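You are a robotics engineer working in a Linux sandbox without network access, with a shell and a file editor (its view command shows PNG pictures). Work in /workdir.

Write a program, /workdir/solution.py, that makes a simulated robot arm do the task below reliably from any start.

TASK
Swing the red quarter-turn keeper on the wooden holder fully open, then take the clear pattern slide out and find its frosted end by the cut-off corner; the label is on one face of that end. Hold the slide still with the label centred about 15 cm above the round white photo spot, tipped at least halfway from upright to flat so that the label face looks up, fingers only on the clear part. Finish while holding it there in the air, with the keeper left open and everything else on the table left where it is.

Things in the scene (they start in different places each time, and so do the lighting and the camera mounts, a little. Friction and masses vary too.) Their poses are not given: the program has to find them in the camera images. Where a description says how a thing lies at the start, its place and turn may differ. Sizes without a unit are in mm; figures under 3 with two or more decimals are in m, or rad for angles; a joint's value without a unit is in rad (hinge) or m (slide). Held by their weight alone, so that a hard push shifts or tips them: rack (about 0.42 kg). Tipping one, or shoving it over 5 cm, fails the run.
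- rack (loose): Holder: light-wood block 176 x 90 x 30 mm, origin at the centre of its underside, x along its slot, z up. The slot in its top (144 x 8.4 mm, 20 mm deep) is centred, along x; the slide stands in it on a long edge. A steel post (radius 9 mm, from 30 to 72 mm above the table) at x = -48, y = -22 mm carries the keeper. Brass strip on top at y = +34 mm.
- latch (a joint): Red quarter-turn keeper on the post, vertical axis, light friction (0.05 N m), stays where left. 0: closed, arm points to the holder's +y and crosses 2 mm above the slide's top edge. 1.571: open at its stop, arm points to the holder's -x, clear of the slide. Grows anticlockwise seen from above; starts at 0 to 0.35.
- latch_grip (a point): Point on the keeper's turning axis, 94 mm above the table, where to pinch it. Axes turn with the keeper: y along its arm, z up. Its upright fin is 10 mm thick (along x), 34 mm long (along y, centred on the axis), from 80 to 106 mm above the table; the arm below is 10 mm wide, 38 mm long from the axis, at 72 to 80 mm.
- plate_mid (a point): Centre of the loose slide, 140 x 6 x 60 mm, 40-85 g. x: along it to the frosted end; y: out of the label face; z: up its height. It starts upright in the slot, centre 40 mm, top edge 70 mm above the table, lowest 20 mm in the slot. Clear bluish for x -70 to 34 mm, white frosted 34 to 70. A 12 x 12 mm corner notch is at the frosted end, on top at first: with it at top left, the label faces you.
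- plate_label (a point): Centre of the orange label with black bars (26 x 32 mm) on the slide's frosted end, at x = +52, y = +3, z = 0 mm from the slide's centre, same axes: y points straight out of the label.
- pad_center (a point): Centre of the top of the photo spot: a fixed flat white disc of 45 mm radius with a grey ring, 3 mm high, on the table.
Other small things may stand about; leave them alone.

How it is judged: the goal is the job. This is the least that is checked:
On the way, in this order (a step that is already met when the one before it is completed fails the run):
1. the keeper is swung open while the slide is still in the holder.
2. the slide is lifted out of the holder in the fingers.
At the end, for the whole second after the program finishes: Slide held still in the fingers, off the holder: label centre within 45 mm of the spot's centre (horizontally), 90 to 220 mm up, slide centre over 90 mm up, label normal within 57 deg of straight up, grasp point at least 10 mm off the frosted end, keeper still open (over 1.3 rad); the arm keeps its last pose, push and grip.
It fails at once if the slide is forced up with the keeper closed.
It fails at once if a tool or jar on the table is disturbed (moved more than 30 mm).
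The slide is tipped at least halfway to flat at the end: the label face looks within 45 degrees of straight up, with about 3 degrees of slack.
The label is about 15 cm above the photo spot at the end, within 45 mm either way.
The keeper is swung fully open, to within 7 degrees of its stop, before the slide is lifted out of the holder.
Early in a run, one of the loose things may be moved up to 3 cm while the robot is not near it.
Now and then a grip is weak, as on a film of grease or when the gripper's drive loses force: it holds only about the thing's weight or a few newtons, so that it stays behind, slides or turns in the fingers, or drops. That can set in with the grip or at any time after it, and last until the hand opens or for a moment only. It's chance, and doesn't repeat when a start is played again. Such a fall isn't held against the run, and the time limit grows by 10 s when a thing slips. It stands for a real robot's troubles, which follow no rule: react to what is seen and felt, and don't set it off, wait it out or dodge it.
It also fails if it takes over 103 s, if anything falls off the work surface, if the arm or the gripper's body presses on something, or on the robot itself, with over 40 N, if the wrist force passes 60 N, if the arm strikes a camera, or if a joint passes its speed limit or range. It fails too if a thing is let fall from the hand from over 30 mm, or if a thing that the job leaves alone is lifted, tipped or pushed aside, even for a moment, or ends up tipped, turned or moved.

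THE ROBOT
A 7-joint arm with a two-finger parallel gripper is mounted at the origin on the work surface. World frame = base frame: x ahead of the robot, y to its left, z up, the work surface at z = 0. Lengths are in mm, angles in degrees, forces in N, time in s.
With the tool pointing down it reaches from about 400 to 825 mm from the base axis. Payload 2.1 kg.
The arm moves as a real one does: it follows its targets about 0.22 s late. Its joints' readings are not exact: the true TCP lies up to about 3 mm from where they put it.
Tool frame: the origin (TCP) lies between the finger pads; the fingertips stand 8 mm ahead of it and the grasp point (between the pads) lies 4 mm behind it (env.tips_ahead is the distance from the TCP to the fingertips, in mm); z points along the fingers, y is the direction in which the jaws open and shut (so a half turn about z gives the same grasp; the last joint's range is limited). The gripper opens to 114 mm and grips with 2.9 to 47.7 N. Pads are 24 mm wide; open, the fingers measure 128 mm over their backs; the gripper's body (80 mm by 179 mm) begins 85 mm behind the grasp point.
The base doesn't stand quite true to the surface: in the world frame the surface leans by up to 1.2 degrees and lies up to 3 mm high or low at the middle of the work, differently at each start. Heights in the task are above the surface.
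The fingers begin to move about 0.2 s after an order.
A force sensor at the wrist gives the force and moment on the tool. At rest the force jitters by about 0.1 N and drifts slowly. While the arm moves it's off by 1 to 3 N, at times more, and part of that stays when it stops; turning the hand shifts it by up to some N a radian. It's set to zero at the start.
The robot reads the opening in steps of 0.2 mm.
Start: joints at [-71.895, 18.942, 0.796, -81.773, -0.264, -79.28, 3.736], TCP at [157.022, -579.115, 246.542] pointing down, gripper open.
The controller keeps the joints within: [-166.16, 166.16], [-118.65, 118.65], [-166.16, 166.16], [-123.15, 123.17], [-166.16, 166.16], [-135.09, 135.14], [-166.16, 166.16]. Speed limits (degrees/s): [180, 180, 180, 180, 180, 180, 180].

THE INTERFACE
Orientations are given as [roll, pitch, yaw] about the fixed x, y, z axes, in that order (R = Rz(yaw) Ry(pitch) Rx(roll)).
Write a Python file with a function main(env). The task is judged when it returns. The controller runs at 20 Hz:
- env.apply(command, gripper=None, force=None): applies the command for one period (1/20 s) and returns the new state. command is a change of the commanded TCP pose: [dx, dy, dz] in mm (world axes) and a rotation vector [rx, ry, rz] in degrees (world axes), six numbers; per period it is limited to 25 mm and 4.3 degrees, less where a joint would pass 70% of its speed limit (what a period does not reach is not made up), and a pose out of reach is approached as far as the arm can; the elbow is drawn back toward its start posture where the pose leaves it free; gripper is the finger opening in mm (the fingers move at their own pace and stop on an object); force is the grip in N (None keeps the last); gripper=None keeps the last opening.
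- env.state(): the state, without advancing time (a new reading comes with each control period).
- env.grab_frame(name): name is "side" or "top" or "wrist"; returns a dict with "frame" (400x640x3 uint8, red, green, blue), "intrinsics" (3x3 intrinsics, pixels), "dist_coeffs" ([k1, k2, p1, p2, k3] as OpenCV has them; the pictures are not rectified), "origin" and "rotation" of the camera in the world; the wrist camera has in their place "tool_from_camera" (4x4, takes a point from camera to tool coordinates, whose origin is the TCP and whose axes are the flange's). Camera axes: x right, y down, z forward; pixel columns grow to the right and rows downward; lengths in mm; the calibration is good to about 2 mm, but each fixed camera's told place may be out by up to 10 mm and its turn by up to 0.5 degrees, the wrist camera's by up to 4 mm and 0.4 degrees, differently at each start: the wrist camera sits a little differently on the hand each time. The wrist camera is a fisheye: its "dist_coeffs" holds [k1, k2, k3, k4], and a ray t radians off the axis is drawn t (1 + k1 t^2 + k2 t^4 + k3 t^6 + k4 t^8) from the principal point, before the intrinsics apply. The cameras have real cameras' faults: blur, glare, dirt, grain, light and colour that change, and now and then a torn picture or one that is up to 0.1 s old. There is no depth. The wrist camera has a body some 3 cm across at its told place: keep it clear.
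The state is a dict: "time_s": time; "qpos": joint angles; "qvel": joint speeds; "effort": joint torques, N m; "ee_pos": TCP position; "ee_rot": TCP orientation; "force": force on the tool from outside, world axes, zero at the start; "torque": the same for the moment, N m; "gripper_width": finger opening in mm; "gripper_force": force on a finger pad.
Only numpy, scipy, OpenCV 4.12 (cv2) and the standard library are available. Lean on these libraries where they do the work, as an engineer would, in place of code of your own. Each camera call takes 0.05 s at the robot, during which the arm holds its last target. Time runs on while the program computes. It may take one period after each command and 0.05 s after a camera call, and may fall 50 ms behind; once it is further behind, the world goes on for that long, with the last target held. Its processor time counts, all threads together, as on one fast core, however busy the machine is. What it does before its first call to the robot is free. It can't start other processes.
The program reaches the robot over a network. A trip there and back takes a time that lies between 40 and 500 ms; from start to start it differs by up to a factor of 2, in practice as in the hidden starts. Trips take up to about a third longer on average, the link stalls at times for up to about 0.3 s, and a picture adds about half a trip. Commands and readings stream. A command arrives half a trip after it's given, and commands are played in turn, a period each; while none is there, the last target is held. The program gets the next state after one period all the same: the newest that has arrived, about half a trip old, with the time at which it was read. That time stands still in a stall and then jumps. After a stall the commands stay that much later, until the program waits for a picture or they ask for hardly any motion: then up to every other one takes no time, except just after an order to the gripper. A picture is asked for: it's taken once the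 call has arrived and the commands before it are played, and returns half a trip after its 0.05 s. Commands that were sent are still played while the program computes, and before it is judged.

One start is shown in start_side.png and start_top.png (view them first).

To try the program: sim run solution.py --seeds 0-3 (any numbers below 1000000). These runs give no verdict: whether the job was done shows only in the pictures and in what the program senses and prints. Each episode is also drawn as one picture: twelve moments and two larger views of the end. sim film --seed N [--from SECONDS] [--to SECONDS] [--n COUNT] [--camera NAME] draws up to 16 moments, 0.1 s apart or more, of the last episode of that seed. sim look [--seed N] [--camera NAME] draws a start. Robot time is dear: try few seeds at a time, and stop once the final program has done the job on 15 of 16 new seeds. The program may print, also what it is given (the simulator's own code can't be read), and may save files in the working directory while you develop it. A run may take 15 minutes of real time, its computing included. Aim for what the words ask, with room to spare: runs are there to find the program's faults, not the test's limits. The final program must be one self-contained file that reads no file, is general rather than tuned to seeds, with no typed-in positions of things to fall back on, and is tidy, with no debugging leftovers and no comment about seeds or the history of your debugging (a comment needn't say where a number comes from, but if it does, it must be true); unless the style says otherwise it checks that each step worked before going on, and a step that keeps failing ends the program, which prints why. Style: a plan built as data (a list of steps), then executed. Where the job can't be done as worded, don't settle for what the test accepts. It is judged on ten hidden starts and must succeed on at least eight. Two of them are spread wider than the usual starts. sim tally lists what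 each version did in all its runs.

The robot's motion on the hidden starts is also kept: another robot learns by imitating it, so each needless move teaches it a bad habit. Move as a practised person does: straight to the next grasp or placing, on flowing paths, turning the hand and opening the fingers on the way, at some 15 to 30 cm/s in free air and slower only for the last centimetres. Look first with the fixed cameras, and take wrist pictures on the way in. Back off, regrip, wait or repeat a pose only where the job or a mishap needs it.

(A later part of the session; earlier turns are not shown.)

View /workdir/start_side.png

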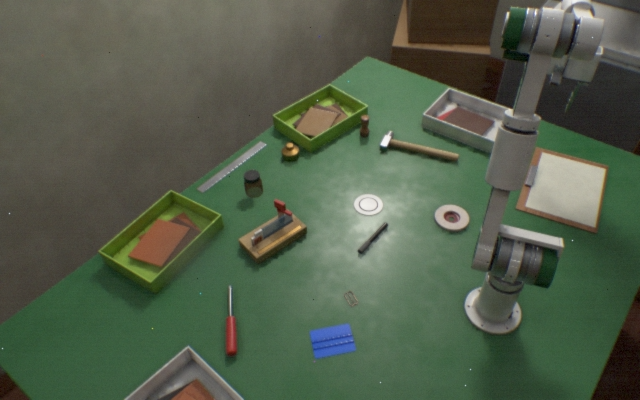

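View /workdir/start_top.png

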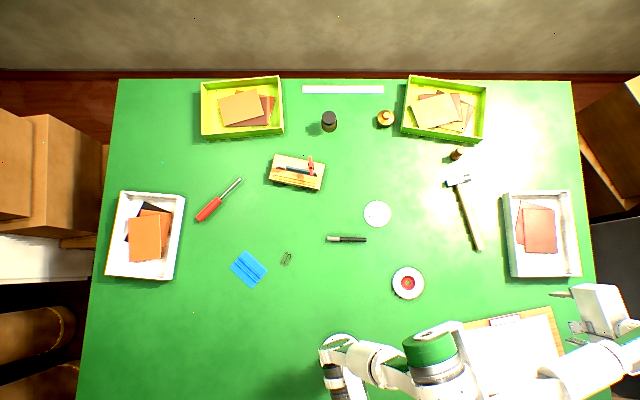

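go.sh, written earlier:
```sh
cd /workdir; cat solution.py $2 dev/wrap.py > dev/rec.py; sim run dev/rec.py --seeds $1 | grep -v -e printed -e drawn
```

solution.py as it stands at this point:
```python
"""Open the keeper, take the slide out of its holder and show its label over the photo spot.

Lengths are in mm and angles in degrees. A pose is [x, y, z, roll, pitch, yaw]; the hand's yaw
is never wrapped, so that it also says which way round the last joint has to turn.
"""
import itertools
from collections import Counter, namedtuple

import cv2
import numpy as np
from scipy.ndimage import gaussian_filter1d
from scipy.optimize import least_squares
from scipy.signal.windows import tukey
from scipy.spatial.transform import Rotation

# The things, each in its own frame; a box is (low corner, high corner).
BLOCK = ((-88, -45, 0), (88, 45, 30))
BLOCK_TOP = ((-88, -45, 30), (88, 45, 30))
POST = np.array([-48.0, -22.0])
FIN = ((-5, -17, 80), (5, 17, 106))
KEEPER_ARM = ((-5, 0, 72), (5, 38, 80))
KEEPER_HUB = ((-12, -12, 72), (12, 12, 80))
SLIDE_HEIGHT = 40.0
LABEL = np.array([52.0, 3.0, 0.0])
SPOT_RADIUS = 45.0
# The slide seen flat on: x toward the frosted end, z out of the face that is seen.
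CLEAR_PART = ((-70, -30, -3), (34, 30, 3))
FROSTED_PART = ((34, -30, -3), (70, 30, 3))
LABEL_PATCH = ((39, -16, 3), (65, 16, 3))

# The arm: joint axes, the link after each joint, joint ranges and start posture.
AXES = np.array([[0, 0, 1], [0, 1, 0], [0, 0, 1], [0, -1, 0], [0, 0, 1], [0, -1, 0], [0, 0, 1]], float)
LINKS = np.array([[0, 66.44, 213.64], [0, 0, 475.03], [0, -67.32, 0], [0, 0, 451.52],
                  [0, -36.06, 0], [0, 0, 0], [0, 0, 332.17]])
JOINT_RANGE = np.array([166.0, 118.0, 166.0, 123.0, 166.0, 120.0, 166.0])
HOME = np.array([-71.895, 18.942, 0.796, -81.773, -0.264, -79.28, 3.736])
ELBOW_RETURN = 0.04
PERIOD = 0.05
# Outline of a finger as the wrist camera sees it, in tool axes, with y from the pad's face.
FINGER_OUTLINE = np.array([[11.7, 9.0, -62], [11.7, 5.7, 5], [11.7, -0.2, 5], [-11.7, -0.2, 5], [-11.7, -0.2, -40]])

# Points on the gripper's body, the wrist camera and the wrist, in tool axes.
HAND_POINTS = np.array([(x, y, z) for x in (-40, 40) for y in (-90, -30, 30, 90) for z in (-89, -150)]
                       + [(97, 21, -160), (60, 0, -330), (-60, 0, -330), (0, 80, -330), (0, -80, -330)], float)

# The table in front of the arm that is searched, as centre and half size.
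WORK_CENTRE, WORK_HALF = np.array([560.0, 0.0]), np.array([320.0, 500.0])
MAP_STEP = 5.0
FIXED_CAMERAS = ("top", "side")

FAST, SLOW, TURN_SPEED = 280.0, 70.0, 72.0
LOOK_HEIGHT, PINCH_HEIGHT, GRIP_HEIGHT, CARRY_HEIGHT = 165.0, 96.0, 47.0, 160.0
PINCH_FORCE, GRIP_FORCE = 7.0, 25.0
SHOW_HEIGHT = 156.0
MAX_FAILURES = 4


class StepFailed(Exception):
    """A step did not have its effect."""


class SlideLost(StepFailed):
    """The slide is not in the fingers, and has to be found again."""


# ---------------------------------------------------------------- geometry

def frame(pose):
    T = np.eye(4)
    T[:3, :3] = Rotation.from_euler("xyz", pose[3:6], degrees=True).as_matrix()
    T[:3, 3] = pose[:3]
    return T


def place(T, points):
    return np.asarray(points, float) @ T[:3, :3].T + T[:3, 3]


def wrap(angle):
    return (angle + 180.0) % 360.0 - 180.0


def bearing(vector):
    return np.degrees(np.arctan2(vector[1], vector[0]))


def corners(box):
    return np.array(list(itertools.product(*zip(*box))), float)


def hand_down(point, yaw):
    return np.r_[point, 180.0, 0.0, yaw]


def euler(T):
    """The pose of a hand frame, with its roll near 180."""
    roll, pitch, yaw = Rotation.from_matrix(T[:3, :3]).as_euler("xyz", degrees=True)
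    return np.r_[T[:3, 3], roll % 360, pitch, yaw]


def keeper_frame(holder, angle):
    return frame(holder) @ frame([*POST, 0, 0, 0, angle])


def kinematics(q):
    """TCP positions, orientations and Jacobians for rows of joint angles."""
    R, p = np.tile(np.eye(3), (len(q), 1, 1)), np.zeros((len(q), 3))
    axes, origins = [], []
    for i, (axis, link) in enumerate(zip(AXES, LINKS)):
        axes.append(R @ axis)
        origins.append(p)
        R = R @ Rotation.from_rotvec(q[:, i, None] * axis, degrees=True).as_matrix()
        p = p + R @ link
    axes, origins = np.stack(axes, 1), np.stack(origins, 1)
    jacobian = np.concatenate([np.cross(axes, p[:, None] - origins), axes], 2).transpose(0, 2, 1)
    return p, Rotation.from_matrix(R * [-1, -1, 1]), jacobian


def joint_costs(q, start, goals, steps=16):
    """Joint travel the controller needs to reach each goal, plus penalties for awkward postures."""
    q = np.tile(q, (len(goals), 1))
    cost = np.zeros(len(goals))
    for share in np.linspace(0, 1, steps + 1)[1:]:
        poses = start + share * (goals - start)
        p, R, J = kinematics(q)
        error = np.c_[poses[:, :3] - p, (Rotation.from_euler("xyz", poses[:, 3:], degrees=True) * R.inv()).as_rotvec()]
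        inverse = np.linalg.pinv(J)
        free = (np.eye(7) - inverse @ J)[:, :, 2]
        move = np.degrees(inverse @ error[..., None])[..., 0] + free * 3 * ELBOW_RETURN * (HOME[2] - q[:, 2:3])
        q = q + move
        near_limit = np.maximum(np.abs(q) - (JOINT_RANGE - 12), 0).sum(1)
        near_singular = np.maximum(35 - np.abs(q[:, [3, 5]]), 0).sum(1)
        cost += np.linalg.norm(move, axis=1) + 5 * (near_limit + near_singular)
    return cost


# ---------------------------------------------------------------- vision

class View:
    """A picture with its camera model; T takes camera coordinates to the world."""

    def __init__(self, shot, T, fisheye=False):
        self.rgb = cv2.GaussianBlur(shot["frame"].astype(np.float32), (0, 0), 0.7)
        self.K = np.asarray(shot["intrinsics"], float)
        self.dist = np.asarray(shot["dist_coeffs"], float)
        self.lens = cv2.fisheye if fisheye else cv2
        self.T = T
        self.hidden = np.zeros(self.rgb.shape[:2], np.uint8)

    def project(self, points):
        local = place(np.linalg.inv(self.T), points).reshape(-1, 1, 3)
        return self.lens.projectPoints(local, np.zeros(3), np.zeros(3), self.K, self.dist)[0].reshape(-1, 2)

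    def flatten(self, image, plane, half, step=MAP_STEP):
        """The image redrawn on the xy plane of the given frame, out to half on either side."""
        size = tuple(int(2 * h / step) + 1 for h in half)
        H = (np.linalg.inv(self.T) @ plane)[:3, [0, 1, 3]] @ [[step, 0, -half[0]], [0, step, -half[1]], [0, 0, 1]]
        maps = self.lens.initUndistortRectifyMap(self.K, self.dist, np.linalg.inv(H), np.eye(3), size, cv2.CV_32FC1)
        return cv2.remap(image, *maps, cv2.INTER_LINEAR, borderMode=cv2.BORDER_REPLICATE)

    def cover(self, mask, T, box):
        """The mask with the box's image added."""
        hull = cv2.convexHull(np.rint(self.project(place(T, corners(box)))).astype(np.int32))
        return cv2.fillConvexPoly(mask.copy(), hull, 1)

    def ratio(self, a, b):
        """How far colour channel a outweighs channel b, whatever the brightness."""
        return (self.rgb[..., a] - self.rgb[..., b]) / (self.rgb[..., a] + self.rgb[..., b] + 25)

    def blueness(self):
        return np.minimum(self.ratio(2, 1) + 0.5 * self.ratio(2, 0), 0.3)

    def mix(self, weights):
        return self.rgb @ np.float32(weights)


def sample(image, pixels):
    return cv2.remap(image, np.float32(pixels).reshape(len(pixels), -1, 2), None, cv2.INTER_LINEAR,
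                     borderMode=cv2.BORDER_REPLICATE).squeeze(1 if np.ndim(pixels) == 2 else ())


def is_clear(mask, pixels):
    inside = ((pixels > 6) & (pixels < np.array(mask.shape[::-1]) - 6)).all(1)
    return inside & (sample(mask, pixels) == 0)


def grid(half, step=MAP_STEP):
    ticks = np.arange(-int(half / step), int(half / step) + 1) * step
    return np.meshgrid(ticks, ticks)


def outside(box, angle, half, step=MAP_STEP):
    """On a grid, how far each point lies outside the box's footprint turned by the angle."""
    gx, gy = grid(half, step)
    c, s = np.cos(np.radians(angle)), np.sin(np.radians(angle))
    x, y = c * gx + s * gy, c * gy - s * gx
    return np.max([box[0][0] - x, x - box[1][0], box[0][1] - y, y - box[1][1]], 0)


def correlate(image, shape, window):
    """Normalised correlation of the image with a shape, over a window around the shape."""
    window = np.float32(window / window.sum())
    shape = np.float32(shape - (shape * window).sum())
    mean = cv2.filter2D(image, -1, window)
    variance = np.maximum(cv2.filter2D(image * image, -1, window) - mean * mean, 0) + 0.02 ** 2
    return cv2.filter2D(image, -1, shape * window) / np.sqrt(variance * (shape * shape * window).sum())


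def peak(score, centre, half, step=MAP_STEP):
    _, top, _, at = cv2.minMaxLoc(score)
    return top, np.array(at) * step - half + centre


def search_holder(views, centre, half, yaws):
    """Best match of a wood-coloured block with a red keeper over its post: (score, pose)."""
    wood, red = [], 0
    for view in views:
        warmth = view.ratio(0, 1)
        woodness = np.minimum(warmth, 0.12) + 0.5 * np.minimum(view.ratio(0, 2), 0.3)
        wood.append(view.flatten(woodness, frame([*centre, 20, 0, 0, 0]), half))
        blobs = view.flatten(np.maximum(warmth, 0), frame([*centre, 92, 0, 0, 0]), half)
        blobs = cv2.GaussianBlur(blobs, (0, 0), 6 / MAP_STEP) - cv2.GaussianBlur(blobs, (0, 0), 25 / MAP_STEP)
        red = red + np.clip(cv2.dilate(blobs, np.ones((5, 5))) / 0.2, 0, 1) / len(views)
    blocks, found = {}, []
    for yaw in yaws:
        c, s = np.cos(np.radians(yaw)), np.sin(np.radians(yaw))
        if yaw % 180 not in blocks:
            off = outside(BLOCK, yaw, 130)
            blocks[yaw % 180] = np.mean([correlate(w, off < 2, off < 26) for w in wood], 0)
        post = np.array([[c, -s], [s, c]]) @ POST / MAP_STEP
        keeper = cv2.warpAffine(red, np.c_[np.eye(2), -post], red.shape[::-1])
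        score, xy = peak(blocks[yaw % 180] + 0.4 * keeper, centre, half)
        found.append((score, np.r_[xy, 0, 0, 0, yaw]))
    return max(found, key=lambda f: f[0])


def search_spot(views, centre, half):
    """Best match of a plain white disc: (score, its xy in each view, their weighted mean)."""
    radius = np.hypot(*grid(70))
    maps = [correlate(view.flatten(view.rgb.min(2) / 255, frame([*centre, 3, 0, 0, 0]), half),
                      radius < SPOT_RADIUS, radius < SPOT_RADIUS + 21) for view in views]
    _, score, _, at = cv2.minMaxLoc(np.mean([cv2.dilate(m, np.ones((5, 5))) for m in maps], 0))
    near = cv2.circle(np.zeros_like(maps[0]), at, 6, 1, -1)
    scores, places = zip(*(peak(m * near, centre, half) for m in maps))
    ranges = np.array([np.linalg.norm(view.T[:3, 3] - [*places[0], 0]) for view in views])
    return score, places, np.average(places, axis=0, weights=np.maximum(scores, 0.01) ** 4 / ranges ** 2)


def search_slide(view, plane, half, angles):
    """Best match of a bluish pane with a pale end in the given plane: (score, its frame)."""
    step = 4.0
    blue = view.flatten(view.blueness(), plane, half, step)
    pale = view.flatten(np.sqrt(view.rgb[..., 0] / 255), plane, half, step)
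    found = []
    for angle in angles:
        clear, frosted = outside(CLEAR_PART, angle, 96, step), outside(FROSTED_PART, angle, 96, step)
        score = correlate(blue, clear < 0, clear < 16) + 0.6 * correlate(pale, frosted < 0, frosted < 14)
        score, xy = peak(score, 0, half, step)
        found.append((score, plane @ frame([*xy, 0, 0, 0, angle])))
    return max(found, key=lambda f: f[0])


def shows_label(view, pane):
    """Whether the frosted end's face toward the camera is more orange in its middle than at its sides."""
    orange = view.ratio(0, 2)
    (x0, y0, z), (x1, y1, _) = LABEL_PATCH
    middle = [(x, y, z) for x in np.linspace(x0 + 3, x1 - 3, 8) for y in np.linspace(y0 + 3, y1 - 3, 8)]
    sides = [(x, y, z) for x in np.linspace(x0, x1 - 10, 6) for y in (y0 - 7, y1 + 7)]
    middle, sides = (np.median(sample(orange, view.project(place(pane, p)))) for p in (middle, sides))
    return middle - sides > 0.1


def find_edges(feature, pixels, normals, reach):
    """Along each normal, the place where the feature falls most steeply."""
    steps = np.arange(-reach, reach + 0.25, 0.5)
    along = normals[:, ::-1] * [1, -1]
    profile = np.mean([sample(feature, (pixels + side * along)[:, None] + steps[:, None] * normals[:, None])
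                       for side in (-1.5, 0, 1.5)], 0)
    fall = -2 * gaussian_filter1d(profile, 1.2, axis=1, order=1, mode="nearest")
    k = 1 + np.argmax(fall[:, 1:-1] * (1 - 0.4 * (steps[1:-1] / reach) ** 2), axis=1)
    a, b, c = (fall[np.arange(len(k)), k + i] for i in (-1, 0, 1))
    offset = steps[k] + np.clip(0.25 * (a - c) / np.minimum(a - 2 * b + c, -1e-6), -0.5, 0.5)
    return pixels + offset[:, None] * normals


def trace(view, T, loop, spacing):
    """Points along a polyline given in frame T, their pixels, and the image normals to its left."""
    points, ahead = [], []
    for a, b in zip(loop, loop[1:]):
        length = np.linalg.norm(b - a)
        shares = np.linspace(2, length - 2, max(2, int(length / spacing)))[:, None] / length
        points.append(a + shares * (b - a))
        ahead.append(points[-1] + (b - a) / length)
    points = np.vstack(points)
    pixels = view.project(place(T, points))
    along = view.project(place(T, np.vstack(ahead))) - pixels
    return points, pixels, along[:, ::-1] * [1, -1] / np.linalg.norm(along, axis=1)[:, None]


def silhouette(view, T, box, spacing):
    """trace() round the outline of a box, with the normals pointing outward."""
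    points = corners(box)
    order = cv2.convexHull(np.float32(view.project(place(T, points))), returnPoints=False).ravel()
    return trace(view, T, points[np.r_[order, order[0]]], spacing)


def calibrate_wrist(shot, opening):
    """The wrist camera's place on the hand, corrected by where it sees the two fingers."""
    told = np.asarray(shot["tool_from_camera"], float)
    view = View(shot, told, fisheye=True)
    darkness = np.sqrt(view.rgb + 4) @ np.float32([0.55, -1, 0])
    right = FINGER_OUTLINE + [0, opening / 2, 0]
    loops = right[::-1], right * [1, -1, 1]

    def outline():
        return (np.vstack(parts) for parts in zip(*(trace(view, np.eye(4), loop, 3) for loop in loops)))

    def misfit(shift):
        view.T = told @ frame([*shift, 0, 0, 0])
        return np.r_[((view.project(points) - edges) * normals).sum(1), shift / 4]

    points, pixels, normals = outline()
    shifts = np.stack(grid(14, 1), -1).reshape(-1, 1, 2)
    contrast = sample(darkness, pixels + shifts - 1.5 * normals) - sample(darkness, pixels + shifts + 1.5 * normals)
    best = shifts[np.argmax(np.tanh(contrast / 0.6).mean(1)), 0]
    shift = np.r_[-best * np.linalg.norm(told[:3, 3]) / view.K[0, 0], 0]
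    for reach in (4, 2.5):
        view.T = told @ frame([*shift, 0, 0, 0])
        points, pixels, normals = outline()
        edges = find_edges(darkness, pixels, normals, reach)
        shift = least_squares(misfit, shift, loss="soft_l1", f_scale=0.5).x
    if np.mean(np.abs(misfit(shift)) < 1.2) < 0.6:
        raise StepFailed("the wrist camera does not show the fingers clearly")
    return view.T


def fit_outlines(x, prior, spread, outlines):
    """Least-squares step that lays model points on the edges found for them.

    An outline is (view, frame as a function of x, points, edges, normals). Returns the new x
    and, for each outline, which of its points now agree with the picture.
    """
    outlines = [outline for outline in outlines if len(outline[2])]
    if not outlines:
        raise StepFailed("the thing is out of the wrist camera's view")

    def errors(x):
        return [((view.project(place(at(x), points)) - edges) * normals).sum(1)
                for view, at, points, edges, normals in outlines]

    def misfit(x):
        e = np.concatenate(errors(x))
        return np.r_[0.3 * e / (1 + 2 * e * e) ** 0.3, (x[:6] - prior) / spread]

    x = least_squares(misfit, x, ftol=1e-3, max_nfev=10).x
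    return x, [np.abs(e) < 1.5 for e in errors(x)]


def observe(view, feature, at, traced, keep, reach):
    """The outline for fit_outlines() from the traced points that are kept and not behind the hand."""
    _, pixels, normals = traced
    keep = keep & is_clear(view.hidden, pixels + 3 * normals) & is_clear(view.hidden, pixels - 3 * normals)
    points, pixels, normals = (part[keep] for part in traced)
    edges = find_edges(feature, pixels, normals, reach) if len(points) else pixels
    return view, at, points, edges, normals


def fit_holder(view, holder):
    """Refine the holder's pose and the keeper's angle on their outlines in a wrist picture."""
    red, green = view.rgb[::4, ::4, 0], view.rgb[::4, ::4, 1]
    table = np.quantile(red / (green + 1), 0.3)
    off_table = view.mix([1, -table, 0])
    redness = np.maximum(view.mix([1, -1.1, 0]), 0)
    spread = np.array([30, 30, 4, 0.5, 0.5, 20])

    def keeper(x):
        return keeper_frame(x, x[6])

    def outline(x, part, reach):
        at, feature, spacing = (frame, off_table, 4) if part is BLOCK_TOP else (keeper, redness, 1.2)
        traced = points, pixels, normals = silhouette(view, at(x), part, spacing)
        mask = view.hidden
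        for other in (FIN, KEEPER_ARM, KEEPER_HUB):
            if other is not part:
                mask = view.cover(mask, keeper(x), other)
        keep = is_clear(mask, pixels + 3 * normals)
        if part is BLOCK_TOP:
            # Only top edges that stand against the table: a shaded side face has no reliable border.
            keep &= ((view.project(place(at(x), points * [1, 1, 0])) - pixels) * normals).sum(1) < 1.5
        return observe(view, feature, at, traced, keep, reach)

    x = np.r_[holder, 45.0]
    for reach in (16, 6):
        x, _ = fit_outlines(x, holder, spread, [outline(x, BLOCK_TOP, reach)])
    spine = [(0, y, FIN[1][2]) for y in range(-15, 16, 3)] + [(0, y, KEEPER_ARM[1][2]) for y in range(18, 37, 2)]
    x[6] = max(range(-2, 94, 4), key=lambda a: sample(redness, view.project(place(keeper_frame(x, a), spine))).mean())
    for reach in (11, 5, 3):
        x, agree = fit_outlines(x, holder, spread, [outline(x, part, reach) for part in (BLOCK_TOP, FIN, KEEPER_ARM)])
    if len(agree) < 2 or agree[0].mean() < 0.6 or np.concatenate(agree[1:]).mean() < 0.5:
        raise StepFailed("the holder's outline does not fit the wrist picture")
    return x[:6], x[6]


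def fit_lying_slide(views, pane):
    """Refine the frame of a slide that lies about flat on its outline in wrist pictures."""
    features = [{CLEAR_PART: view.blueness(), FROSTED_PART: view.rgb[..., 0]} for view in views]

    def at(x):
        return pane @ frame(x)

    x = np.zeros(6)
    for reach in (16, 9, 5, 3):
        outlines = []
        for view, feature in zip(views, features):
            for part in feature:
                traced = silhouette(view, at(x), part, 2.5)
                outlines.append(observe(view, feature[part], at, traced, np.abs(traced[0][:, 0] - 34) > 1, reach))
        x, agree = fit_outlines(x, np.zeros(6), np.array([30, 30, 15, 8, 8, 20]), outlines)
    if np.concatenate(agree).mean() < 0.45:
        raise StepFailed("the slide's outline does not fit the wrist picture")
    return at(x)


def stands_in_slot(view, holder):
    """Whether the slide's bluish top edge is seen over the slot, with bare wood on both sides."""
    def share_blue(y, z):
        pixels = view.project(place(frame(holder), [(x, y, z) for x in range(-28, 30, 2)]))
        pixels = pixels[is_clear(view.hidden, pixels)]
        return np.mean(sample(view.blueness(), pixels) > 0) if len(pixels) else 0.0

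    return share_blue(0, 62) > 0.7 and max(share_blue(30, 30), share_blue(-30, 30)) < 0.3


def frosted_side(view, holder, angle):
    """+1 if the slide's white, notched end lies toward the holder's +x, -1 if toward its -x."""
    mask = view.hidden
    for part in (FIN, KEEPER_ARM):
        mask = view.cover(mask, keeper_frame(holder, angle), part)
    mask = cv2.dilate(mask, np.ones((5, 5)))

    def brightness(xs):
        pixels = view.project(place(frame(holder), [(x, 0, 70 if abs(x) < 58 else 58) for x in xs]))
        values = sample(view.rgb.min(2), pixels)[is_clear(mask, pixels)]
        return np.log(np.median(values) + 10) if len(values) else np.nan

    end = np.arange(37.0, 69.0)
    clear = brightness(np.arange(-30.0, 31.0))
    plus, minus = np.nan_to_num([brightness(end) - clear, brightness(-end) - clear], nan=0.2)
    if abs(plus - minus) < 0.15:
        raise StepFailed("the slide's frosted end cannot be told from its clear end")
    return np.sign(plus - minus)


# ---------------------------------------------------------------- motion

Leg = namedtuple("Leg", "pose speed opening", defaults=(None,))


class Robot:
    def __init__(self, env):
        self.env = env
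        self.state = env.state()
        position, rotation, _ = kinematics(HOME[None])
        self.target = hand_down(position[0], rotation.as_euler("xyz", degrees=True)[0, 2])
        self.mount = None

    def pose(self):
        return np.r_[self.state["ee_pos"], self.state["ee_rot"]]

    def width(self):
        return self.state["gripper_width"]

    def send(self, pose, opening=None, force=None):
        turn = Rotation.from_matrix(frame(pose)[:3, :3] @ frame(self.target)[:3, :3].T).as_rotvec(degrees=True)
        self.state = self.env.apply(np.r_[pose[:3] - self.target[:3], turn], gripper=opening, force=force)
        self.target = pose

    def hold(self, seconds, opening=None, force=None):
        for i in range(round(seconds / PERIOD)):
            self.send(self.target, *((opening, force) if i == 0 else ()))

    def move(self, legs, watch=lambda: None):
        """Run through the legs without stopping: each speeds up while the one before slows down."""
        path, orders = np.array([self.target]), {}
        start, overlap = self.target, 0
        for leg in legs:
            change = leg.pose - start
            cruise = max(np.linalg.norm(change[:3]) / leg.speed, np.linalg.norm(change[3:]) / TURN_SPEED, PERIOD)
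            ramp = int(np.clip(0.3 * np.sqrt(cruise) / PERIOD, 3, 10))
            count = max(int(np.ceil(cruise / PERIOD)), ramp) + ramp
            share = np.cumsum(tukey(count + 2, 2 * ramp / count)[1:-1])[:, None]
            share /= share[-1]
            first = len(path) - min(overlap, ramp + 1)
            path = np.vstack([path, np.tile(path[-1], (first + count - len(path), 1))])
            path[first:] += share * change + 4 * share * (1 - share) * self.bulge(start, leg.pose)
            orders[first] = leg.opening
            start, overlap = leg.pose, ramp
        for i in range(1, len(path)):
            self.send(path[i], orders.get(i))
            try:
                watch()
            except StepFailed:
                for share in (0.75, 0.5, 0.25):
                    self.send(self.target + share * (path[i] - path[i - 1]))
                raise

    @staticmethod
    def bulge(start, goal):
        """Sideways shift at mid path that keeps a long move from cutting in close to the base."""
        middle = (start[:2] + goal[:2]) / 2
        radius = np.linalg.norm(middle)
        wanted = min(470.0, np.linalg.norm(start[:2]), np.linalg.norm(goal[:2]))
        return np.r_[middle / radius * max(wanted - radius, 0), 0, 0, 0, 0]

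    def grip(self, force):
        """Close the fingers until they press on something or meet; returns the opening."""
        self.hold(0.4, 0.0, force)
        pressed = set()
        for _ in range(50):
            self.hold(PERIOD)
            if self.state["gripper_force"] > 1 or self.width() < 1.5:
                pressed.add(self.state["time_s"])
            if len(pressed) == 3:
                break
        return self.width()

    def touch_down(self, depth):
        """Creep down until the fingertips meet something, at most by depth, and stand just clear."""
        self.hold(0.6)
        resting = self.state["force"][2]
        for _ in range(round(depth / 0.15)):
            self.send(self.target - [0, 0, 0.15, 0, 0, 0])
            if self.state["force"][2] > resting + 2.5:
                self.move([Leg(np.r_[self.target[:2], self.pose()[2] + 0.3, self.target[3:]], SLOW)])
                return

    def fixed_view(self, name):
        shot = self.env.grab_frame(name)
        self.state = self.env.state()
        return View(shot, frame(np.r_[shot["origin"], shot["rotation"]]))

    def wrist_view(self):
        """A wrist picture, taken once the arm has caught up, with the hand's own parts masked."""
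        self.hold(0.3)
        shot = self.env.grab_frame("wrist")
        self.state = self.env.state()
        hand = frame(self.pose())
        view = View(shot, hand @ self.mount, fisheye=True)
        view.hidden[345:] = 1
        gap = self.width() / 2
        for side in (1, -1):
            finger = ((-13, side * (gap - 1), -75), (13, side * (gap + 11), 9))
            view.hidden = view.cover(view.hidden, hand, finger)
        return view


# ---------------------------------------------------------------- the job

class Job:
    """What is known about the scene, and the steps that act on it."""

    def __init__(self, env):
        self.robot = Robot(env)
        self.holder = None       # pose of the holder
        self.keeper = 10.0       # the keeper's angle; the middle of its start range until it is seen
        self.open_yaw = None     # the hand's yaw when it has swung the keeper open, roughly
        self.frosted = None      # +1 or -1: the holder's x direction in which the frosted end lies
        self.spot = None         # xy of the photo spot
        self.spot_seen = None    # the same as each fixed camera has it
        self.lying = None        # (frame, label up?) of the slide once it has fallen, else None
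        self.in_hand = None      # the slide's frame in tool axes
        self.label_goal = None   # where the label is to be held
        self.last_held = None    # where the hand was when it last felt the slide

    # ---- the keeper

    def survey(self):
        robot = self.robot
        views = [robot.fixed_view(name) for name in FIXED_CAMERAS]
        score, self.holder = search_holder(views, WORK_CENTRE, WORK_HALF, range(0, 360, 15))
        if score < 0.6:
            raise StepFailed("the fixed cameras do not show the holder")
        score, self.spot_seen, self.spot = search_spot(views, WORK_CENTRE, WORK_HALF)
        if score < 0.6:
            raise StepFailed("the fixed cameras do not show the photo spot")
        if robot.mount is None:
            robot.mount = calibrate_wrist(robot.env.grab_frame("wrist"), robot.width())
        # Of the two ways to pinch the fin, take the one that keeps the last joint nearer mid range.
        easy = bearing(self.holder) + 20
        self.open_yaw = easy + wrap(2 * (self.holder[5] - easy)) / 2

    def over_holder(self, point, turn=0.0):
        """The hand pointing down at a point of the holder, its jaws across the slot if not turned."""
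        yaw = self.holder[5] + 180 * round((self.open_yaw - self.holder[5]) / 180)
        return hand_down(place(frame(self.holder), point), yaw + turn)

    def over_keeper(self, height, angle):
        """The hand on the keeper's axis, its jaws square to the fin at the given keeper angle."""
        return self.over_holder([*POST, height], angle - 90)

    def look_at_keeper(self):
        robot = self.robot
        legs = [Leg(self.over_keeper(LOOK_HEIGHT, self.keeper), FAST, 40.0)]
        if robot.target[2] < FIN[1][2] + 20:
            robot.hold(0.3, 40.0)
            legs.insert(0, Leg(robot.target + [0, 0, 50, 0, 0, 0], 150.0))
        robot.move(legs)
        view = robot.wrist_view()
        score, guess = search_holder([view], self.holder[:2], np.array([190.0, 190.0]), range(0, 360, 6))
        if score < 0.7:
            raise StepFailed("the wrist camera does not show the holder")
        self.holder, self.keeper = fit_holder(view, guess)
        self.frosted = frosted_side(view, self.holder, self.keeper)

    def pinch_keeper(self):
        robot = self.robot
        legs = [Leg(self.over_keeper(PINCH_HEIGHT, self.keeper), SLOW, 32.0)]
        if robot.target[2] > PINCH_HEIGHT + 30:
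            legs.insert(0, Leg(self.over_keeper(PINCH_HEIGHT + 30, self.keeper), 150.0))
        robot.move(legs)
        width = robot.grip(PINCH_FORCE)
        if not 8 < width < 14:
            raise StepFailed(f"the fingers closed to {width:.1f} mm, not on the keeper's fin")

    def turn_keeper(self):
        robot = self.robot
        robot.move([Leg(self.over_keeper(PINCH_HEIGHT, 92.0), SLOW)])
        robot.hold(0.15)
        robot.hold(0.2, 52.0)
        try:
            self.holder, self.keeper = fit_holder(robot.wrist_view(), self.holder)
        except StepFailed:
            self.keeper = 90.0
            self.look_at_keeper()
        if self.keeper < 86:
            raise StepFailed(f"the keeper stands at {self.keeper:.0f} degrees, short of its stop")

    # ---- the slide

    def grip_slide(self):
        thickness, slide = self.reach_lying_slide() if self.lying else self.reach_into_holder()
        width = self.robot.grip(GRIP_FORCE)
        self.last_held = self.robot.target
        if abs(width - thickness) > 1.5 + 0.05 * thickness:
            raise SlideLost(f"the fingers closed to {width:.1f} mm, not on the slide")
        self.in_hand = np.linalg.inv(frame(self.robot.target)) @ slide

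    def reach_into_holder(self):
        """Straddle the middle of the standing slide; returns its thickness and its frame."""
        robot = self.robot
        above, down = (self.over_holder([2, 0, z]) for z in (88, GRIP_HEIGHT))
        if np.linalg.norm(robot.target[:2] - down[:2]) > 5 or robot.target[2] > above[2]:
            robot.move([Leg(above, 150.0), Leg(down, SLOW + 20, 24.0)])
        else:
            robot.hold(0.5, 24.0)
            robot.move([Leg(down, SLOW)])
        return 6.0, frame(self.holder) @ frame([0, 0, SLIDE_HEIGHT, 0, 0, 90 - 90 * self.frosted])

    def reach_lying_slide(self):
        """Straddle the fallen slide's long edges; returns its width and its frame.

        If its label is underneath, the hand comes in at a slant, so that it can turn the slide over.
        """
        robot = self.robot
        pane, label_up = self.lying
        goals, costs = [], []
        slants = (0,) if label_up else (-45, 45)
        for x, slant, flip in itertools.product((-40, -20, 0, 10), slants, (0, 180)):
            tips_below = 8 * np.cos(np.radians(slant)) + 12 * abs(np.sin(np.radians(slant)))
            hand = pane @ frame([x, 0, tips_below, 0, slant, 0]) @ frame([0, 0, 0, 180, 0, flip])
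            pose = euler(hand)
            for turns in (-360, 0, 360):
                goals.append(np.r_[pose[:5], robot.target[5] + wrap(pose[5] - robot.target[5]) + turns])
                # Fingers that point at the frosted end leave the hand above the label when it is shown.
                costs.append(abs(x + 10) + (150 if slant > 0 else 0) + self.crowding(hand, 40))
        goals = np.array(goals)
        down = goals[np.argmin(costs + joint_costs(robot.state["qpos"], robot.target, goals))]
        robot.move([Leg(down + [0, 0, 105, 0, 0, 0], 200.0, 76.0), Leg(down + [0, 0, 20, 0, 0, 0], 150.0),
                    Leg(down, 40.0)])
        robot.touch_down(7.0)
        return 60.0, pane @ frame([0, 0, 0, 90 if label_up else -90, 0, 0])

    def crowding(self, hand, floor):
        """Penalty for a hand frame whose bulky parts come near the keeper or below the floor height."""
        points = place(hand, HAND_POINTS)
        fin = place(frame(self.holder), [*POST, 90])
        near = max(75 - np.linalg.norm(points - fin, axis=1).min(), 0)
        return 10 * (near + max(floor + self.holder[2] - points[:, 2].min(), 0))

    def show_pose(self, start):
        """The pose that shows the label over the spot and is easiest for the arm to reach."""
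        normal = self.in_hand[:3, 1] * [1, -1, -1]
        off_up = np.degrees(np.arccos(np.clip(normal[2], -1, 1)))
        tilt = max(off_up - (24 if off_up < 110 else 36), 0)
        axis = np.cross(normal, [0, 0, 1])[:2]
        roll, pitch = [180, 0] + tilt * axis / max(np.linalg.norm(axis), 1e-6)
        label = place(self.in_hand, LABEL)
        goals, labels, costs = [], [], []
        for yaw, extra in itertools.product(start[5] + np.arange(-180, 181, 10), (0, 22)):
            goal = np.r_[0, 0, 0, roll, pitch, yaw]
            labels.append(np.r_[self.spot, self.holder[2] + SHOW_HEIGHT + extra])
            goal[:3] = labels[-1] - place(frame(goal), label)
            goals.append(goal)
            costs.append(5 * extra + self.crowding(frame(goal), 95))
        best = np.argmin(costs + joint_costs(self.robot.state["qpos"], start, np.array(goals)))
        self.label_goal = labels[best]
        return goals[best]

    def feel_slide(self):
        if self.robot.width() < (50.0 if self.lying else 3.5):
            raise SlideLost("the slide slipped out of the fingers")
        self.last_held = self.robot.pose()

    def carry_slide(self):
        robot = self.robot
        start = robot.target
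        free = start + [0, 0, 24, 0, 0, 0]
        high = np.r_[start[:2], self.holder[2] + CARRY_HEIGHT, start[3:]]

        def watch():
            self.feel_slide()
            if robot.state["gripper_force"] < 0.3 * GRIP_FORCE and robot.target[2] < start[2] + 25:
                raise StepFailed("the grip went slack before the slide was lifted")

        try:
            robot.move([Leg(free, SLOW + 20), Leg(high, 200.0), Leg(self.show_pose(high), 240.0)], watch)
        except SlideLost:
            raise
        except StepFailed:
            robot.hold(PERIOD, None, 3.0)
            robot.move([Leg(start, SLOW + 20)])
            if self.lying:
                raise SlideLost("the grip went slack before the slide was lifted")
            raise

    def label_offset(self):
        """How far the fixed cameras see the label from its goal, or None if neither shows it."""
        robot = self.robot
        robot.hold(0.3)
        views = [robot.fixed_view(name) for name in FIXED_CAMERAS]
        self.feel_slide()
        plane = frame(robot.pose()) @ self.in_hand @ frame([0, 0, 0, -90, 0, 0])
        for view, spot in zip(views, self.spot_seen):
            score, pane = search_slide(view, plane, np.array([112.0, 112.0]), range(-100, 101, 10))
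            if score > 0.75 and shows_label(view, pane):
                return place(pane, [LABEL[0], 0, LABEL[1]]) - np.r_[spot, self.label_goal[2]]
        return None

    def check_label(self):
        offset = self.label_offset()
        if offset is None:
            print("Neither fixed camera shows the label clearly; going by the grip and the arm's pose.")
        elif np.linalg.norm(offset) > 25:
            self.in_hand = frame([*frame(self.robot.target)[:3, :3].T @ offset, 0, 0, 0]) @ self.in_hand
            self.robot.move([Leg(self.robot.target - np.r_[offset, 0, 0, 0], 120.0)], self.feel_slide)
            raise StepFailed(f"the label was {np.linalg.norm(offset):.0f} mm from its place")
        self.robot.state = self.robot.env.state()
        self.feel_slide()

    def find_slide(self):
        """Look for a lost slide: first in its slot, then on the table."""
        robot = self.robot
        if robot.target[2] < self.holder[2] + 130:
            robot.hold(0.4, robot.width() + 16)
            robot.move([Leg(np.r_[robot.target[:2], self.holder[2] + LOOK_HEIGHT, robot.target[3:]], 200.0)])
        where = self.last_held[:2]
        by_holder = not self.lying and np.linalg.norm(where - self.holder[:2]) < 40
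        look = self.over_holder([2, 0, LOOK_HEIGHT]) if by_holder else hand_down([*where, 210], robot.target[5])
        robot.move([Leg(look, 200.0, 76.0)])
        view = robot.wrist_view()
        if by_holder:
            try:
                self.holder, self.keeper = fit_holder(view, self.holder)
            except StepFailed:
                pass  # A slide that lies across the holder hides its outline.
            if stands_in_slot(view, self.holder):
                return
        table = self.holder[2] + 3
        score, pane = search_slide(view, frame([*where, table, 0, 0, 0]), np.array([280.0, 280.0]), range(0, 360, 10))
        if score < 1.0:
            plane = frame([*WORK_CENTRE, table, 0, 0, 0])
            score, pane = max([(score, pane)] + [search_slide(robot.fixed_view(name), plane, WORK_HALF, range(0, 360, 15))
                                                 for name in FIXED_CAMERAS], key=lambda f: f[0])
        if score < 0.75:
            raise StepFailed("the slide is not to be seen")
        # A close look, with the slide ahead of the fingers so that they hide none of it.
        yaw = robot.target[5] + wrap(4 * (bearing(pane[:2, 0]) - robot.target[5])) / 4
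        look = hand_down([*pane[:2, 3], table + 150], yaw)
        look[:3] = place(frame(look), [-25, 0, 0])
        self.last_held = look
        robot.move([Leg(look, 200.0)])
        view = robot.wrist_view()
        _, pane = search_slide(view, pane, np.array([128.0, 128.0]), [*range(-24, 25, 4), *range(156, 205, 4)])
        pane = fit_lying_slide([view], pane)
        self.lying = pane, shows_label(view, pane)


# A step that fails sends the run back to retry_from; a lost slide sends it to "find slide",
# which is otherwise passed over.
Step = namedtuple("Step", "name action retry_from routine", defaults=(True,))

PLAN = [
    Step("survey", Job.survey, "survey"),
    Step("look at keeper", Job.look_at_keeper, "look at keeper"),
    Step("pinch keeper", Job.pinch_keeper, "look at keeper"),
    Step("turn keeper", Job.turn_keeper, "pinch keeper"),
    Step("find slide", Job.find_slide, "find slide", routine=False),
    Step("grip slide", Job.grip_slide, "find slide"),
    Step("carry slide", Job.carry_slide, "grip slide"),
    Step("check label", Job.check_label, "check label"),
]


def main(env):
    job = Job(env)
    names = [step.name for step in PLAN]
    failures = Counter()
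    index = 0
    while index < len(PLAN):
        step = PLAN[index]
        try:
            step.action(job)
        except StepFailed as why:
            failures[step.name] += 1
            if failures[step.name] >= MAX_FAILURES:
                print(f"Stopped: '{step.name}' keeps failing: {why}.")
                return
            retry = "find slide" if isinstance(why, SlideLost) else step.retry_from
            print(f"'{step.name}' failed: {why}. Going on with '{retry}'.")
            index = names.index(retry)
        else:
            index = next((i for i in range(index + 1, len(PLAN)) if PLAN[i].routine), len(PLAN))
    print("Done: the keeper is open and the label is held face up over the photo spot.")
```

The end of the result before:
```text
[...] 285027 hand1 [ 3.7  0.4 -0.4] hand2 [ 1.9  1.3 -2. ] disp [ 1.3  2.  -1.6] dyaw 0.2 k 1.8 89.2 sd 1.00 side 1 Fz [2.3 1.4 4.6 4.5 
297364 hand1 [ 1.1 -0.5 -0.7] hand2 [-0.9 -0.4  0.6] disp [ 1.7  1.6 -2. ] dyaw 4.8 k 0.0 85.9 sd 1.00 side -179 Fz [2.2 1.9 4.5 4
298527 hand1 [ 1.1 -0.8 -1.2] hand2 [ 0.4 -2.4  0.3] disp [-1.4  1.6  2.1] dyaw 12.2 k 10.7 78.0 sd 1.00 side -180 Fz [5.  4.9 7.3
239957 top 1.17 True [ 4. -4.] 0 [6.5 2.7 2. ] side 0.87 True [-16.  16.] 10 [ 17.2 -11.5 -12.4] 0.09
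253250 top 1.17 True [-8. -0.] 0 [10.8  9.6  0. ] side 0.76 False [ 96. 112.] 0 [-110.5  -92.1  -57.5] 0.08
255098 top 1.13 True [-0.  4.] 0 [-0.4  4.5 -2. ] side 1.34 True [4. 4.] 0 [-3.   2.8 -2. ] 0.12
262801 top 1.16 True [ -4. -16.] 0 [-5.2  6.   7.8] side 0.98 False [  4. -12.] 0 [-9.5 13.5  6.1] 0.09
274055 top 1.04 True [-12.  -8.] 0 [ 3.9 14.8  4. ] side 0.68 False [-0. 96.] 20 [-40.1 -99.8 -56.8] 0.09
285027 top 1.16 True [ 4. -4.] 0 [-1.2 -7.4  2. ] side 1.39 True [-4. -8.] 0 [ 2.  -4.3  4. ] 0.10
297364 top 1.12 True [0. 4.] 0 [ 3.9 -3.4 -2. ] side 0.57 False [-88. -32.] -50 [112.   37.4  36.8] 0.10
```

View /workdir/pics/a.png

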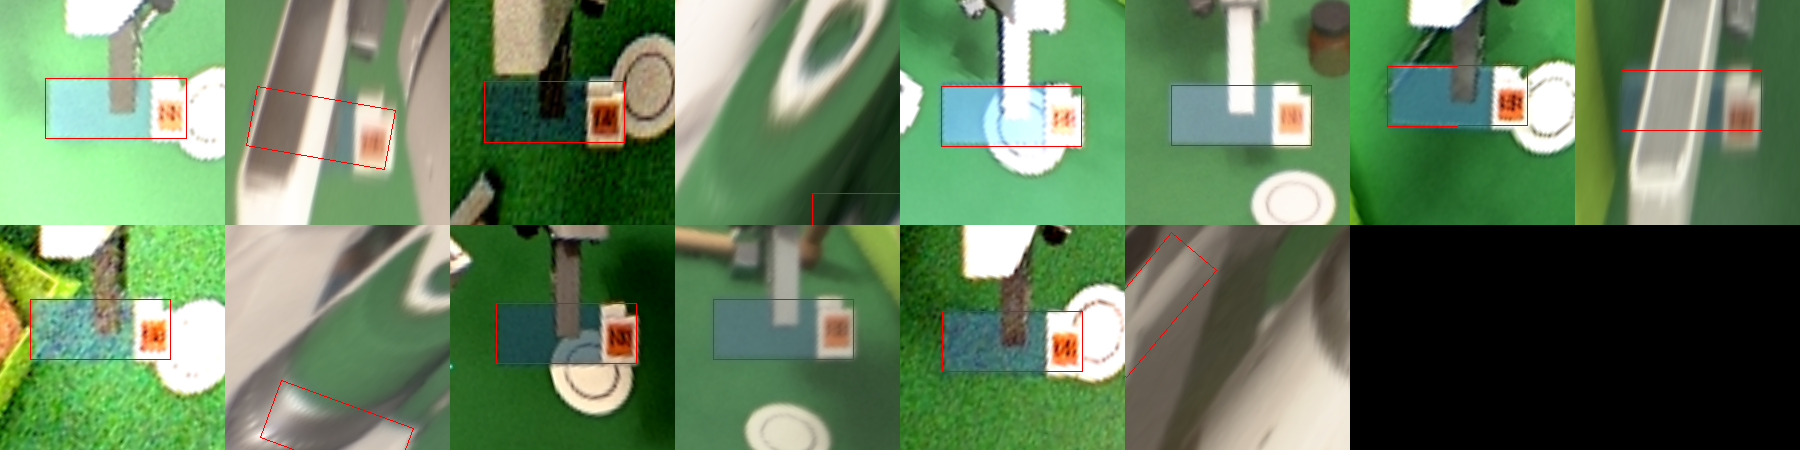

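```bash
cd /workdir; sed -i 's/if score > 0.75 and shows_label/if score > 0.9 and shows_label/; s/over_holder(\[2, 0,/over_holder([0, 0,/g' solution.py
cat > dev/hook.py <<'E'

def HOOK(rec,g,f):
    if rec.get('cur')=='carry slide' or rec.get('n',0):
        rec['n']=rec.get('n',0)+1
        key=int(abs(rec['fr'][0][1]['origin'][0])*1000)
        N={258847:34,227167:50,298527:14,246299:42}.get(key,8+key%47)
        if rec['n']==N: print('drop at',N); return 10.,f
        if rec['n']==N+7 and rec['cur']=='carry slide': return 0.,f
    return g,f
E
sed -i "s/    if rec\['cur'\]!='check label'.*/    if rec['cur']!='check label':/" dev/wrap.py; mkdir -p dev/old; cp dev/data/run_* dev/old/
bash dev/go.sh 4,7,10,12 dev/hook.py || true
```

```text
seed 4: ran (51.09 s, 1.93 s of it while the program computed)
  peaks (forces smoothed over 0.04 s; joint_speed as a share of its limit): {'wrist_N': 9.74, 'joint_speed': 0.45}
    survey          t1.3 cpu0.22 H [ 515. -225.    0.    0.    0.  195.] k10.0 err [ 0.9 -0.6 -2.6] w113.6 F0.0
    look at keeper  t4.7 cpu0.24 H [ 522.6 -232.7    2.8    0.    -0.4  192.9] k9.4 err [-0.9 -2.   0. ] w40.1 F1.7
    pinch keeper    t6.4 cpu0.03 H [ 522.6 -232.7    2.8    0.    -0.4  192.9] k9.4 err [0.1 0.4 0.2] w10.0 F3.3
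    turn keeper     t8.8 cpu0.11 H [ 521.7 -231.3    2.7    0.1   -0.5  194.3] k89.8 err [-2.6 -1.  -0.8] w51.6 F10.0
    grip slide      t10.7 cpu0.04 H [ 521.7 -231.3    2.7    0.1   -0.5  194.3] k89.8 err [ 1.  -0.9  0.2] w5.8 F3.1
    drop at 34
    carry slide     t13.4 cpu0.10 H [ 521.7 -231.3    2.7    0.1   -0.5  194.3] k89.8 err [ -2.9 -88.    2.5] w0.5 F4.5
    'carry slide' failed: the slide slipped out of the fingers. Going on with 'find slide'.
    find slide      t16.8 cpu0.61 H [ 521.7 -231.3    2.7    0.1   -0.5  194.3] k89.8 err [0.2 1.  0.5] w76.0 F2.9
    grip slide      t21.6 cpu0.12 H [ 521.7 -231.3    2.7    0.1   -0.5  194.3] k89.8 err [-1.2  4.4 -0.6] w66.6 F10.5
    'grip slide' failed: the fingers closed to 66.6 mm, not on the slide. Going on with 'find slide'.
    find slide      t25.7 cpu0.67 H [ 521.7 -231.3    2.7    0.1   -0.5  194.3] k89.8 err [ 0.1 -0.7  0.7] w76.0 F10.0
    grip slide      t30.5 cpu0.14 H [ 521.7 -231.3    2.7    0.1   -0.5  194.3] k89.8 err [ 0.2  0.3 -0.4] w66.6 F7.7
    'grip slide' failed: the fingers closed to 66.6 mm, not on the slide. Going on with 'find slide'.
    find slide      t34.6 cpu0.72 H [ 521.7 -231.3    2.7    0.1   -0.5  194.3] k89.8 err [ 0.1 -0.7  0.7] w76.0 F10.3
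    grip slide      t39.5 cpu0.19 H [ 521.7 -231.3    2.7    0.1   -0.5  194.3] k89.8 err [-0.3  0.9 -0.4] w73.8 F8.8
    'grip slide' failed: the fingers closed to 73.8 mm, not on the slide. Going on with 'find slide'.
    find slide      t43.7 cpu0.79 H [ 521.7 -231.3    2.7    0.1   -0.5  194.3] k89.8 err [ 0.  -0.7  0.6] w76.0 F8.6
    grip slide      t48.5 cpu0.18 H [ 521.7 -231.3    2.7    0.1   -0.5  194.3] k89.8 err [-1.   3.  -0.5] w66.6 F8.6
    Stopped: 'grip slide' keeps failing: the fingers closed to 66.6 mm, not on the slide.
    key 258847 q [   5.5   27.3   -1.8 -103.5    0.5  -50.4  -13.4]
seed 7: ran (18.93 s, 0.42 s of it while the program computed)
  peaks (forces smoothed over 0.04 s; joint_speed as a share of its limit): {'wrist_N': 7.82, 'joint_speed': 0.36}
    survey          t1.4 cpu0.21 H [575. 295.   0.   0.   0. 240.] k10.0 err [ 2.3  2.2 -2. ] w113.6 F0.0
    look at keeper  t6.5 cpu0.27 H [573.3 288.4   2.2  -0.1   0.2 248.1] k4.5 err [ 0.1 -0.9  0.1] w40.1 F2.2
    pinch keeper    t8.3 cpu0.04 H [573.3 288.4   2.2  -0.1   0.2 248.1] k4.5 err [-1.3 -1.5 -0.2] w10.2 F3.3
    turn keeper     t11.0 cpu0.12 H [579.  285.1   3.5   0.1   0.1 249.3] k89.9 err [-0.   0.2 -1. ] w51.9 F8.1
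    grip slide      t13.1 cpu0.05 H [579.  285.1   3.5   0.1   0.1 249.3] k89.9 err [-0.5  0.2  0.1] w5.8 F3.3
    drop at 50
    carry slide     t16.0 cpu0.10 H [579.  285.1   3.5   0.1   0.1 249.3] k89.9 err [  5.6 126.4   2. ] w5.8 F4.8
    check label     t17.5 cpu0.11 H [579.  285.1   3.5   0.1   0.1 249.3] k89.9 err [0.1 0.1 0.1] w5.8 F2.7
    Done: the keeper is open and the label is held face up over the photo spot.
    key 227167 q [ 37.9  41.  -26.1 -99.8 -47.9 -73.6  42.7]
seed 10: stopped at 32.87 s: the force at the wrist passed 60 N (32.87 s, 2.19 s of it while the program computed)
  peaks (forces smoothed over 0.04 s; joint_speed as a share of its limit): {'wrist_N': 60.86, 'joint_speed': 0.66}
    survey          t1.6 cpu0.27 H [ 435. -230.    0.    0.    0.  225.] k10.0 err [ 0.3  1.5 -2. ] w113.6 F0.0
    look at keeper  t4.8 cpu0.23 H [ 439.2 -235.3   -0.2   -0.1   -0.1  227.9] k10.7 err [-0.4 -0.4 -0. ] w40.1 F2.5
    pinch keeper    t6.6 cpu0.04 H [ 439.2 -235.3   -0.2   -0.1   -0.1  227.9] k10.7 err [-0.8 -0.5  0. ] w10.0 F4.9
    turn keeper     t9.3 cpu0.12 H [ 435.7 -238.7   -2.6   -0.6   -0.2  228.4] k90.5 err [-1.5  1.5 -0.5] w51.9 F9.2
    grip slide      t11.3 cpu0.04 H [ 435.7 -238.7   -2.6   -0.6   -0.2  228.4] k90.5 err [ 0.4 -0.3  0.4] w5.8 F2.6
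    drop at 14
    carry slide     t13.0 cpu0.07 H [ 435.7 -238.7   -2.6   -0.6   -0.2  228.4] k90.5 err [ -69.4 -129.5    2.4] w1.8 F6.9
    'carry slide' failed: the slide slipped out of the fingers. Going on with 'find slide'.
    find slide      t18.7 cpu1.45 H [ 436.2 -235.7   -2.    -0.9   -0.1  228.3] k89.7 err [-1.2  0.5  0.2] w76.0 F2.8
    grip slide      t24.1 cpu0.14 H [ 436.2 -235.7   -2.    -0.9   -0.1  228.3] k89.7 err [ 0.1 -0.   0.9] w75.8 F4.3
    'grip slide' failed: the fingers closed to 75.8 mm, not on the slide. Going on with 'find slide'.
    find slide      t30.7 cpu1.65 H [ 436.2 -235.7   -2.    -0.9   -0.1  228.3] k89.7 err [1.3 1.4 0.4] w76.0 F8.0
seed 12: ran (30.41 s, 0.82 s of it while the program computed)
  peaks (forces smoothed over 0.04 s; joint_speed as a share of its limit): {'wrist_N': 5.35, 'joint_speed': 0.49}
    survey          t1.0 cpu0.22 H [430. 315.   0.   0.   0. 270.] k10.0 err [ 2.3  2.2 -4.5] w113.6 F0.0
    look at keeper  t5.7 cpu0.26 H [430.3 305.6  -1.8   0.   -0.3 275.5] k1.9 err [ 1.1 -2.3  0.1] w40.1 F2.3
    pinch keeper    t7.3 cpu0.03 H [430.3 305.6  -1.8   0.   -0.3 275.5] k1.9 err [-0.8 -2.5 -0.3] w10.0 F3.0
    turn keeper     t9.9 cpu0.13 H [433.8 308.9  -1.5   0.5  -0.3 276.8] k90.0 err [-0.7 -0.2  0.3] w51.4 F5.4
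    grip slide      t11.7 cpu0.03 H [433.8 308.9  -1.5   0.5  -0.3 276.8] k90.0 err [-0.2  0.1  0.2] w5.8 F4.7
    drop at 42
    carry slide     t14.8 cpu0.11 H [433.8 308.9  -1.5   0.5  -0.3 276.8] k90.0 err [-25.2  86.7   2.4] w0.5 F5.6
    'carry slide' failed: the slide slipped out of the fingers. Going on with 'find slide'.
    find slide      t18.1 cpu0.49 H [433.8 308.9  -1.5   0.5  -0.3 276.8] k90.0 err [ 1.1 -0.2  0.7] w76.0 F1.8
    grip slide      t24.7 cpu0.15 H [433.8 308.9  -1.5   0.5  -0.3 276.8] k90.0 err [ 1.2 -2.3 -0.3] w60.3 F5.3
    carry slide     t28.0 cpu0.13 H [433.8 308.9  -1.5   0.5  -0.3 276.8] k90.0 err [-5.2 17.3 -7.9] w58.8 F3.2
    check label     t29.0 cpu0.15 H [433.8 308.9  -1.5   0.5  -0.3 276.8] k90.0 err [ 0.2 -0.4  0.2] w58.8 F1.4
    Done: the keeper is open and the label is held face up over the photo spot.
    key 246299 q [ -65.1   50.5   18.2  -89.6   68.5 -103.1 -136.3]
4 run
```

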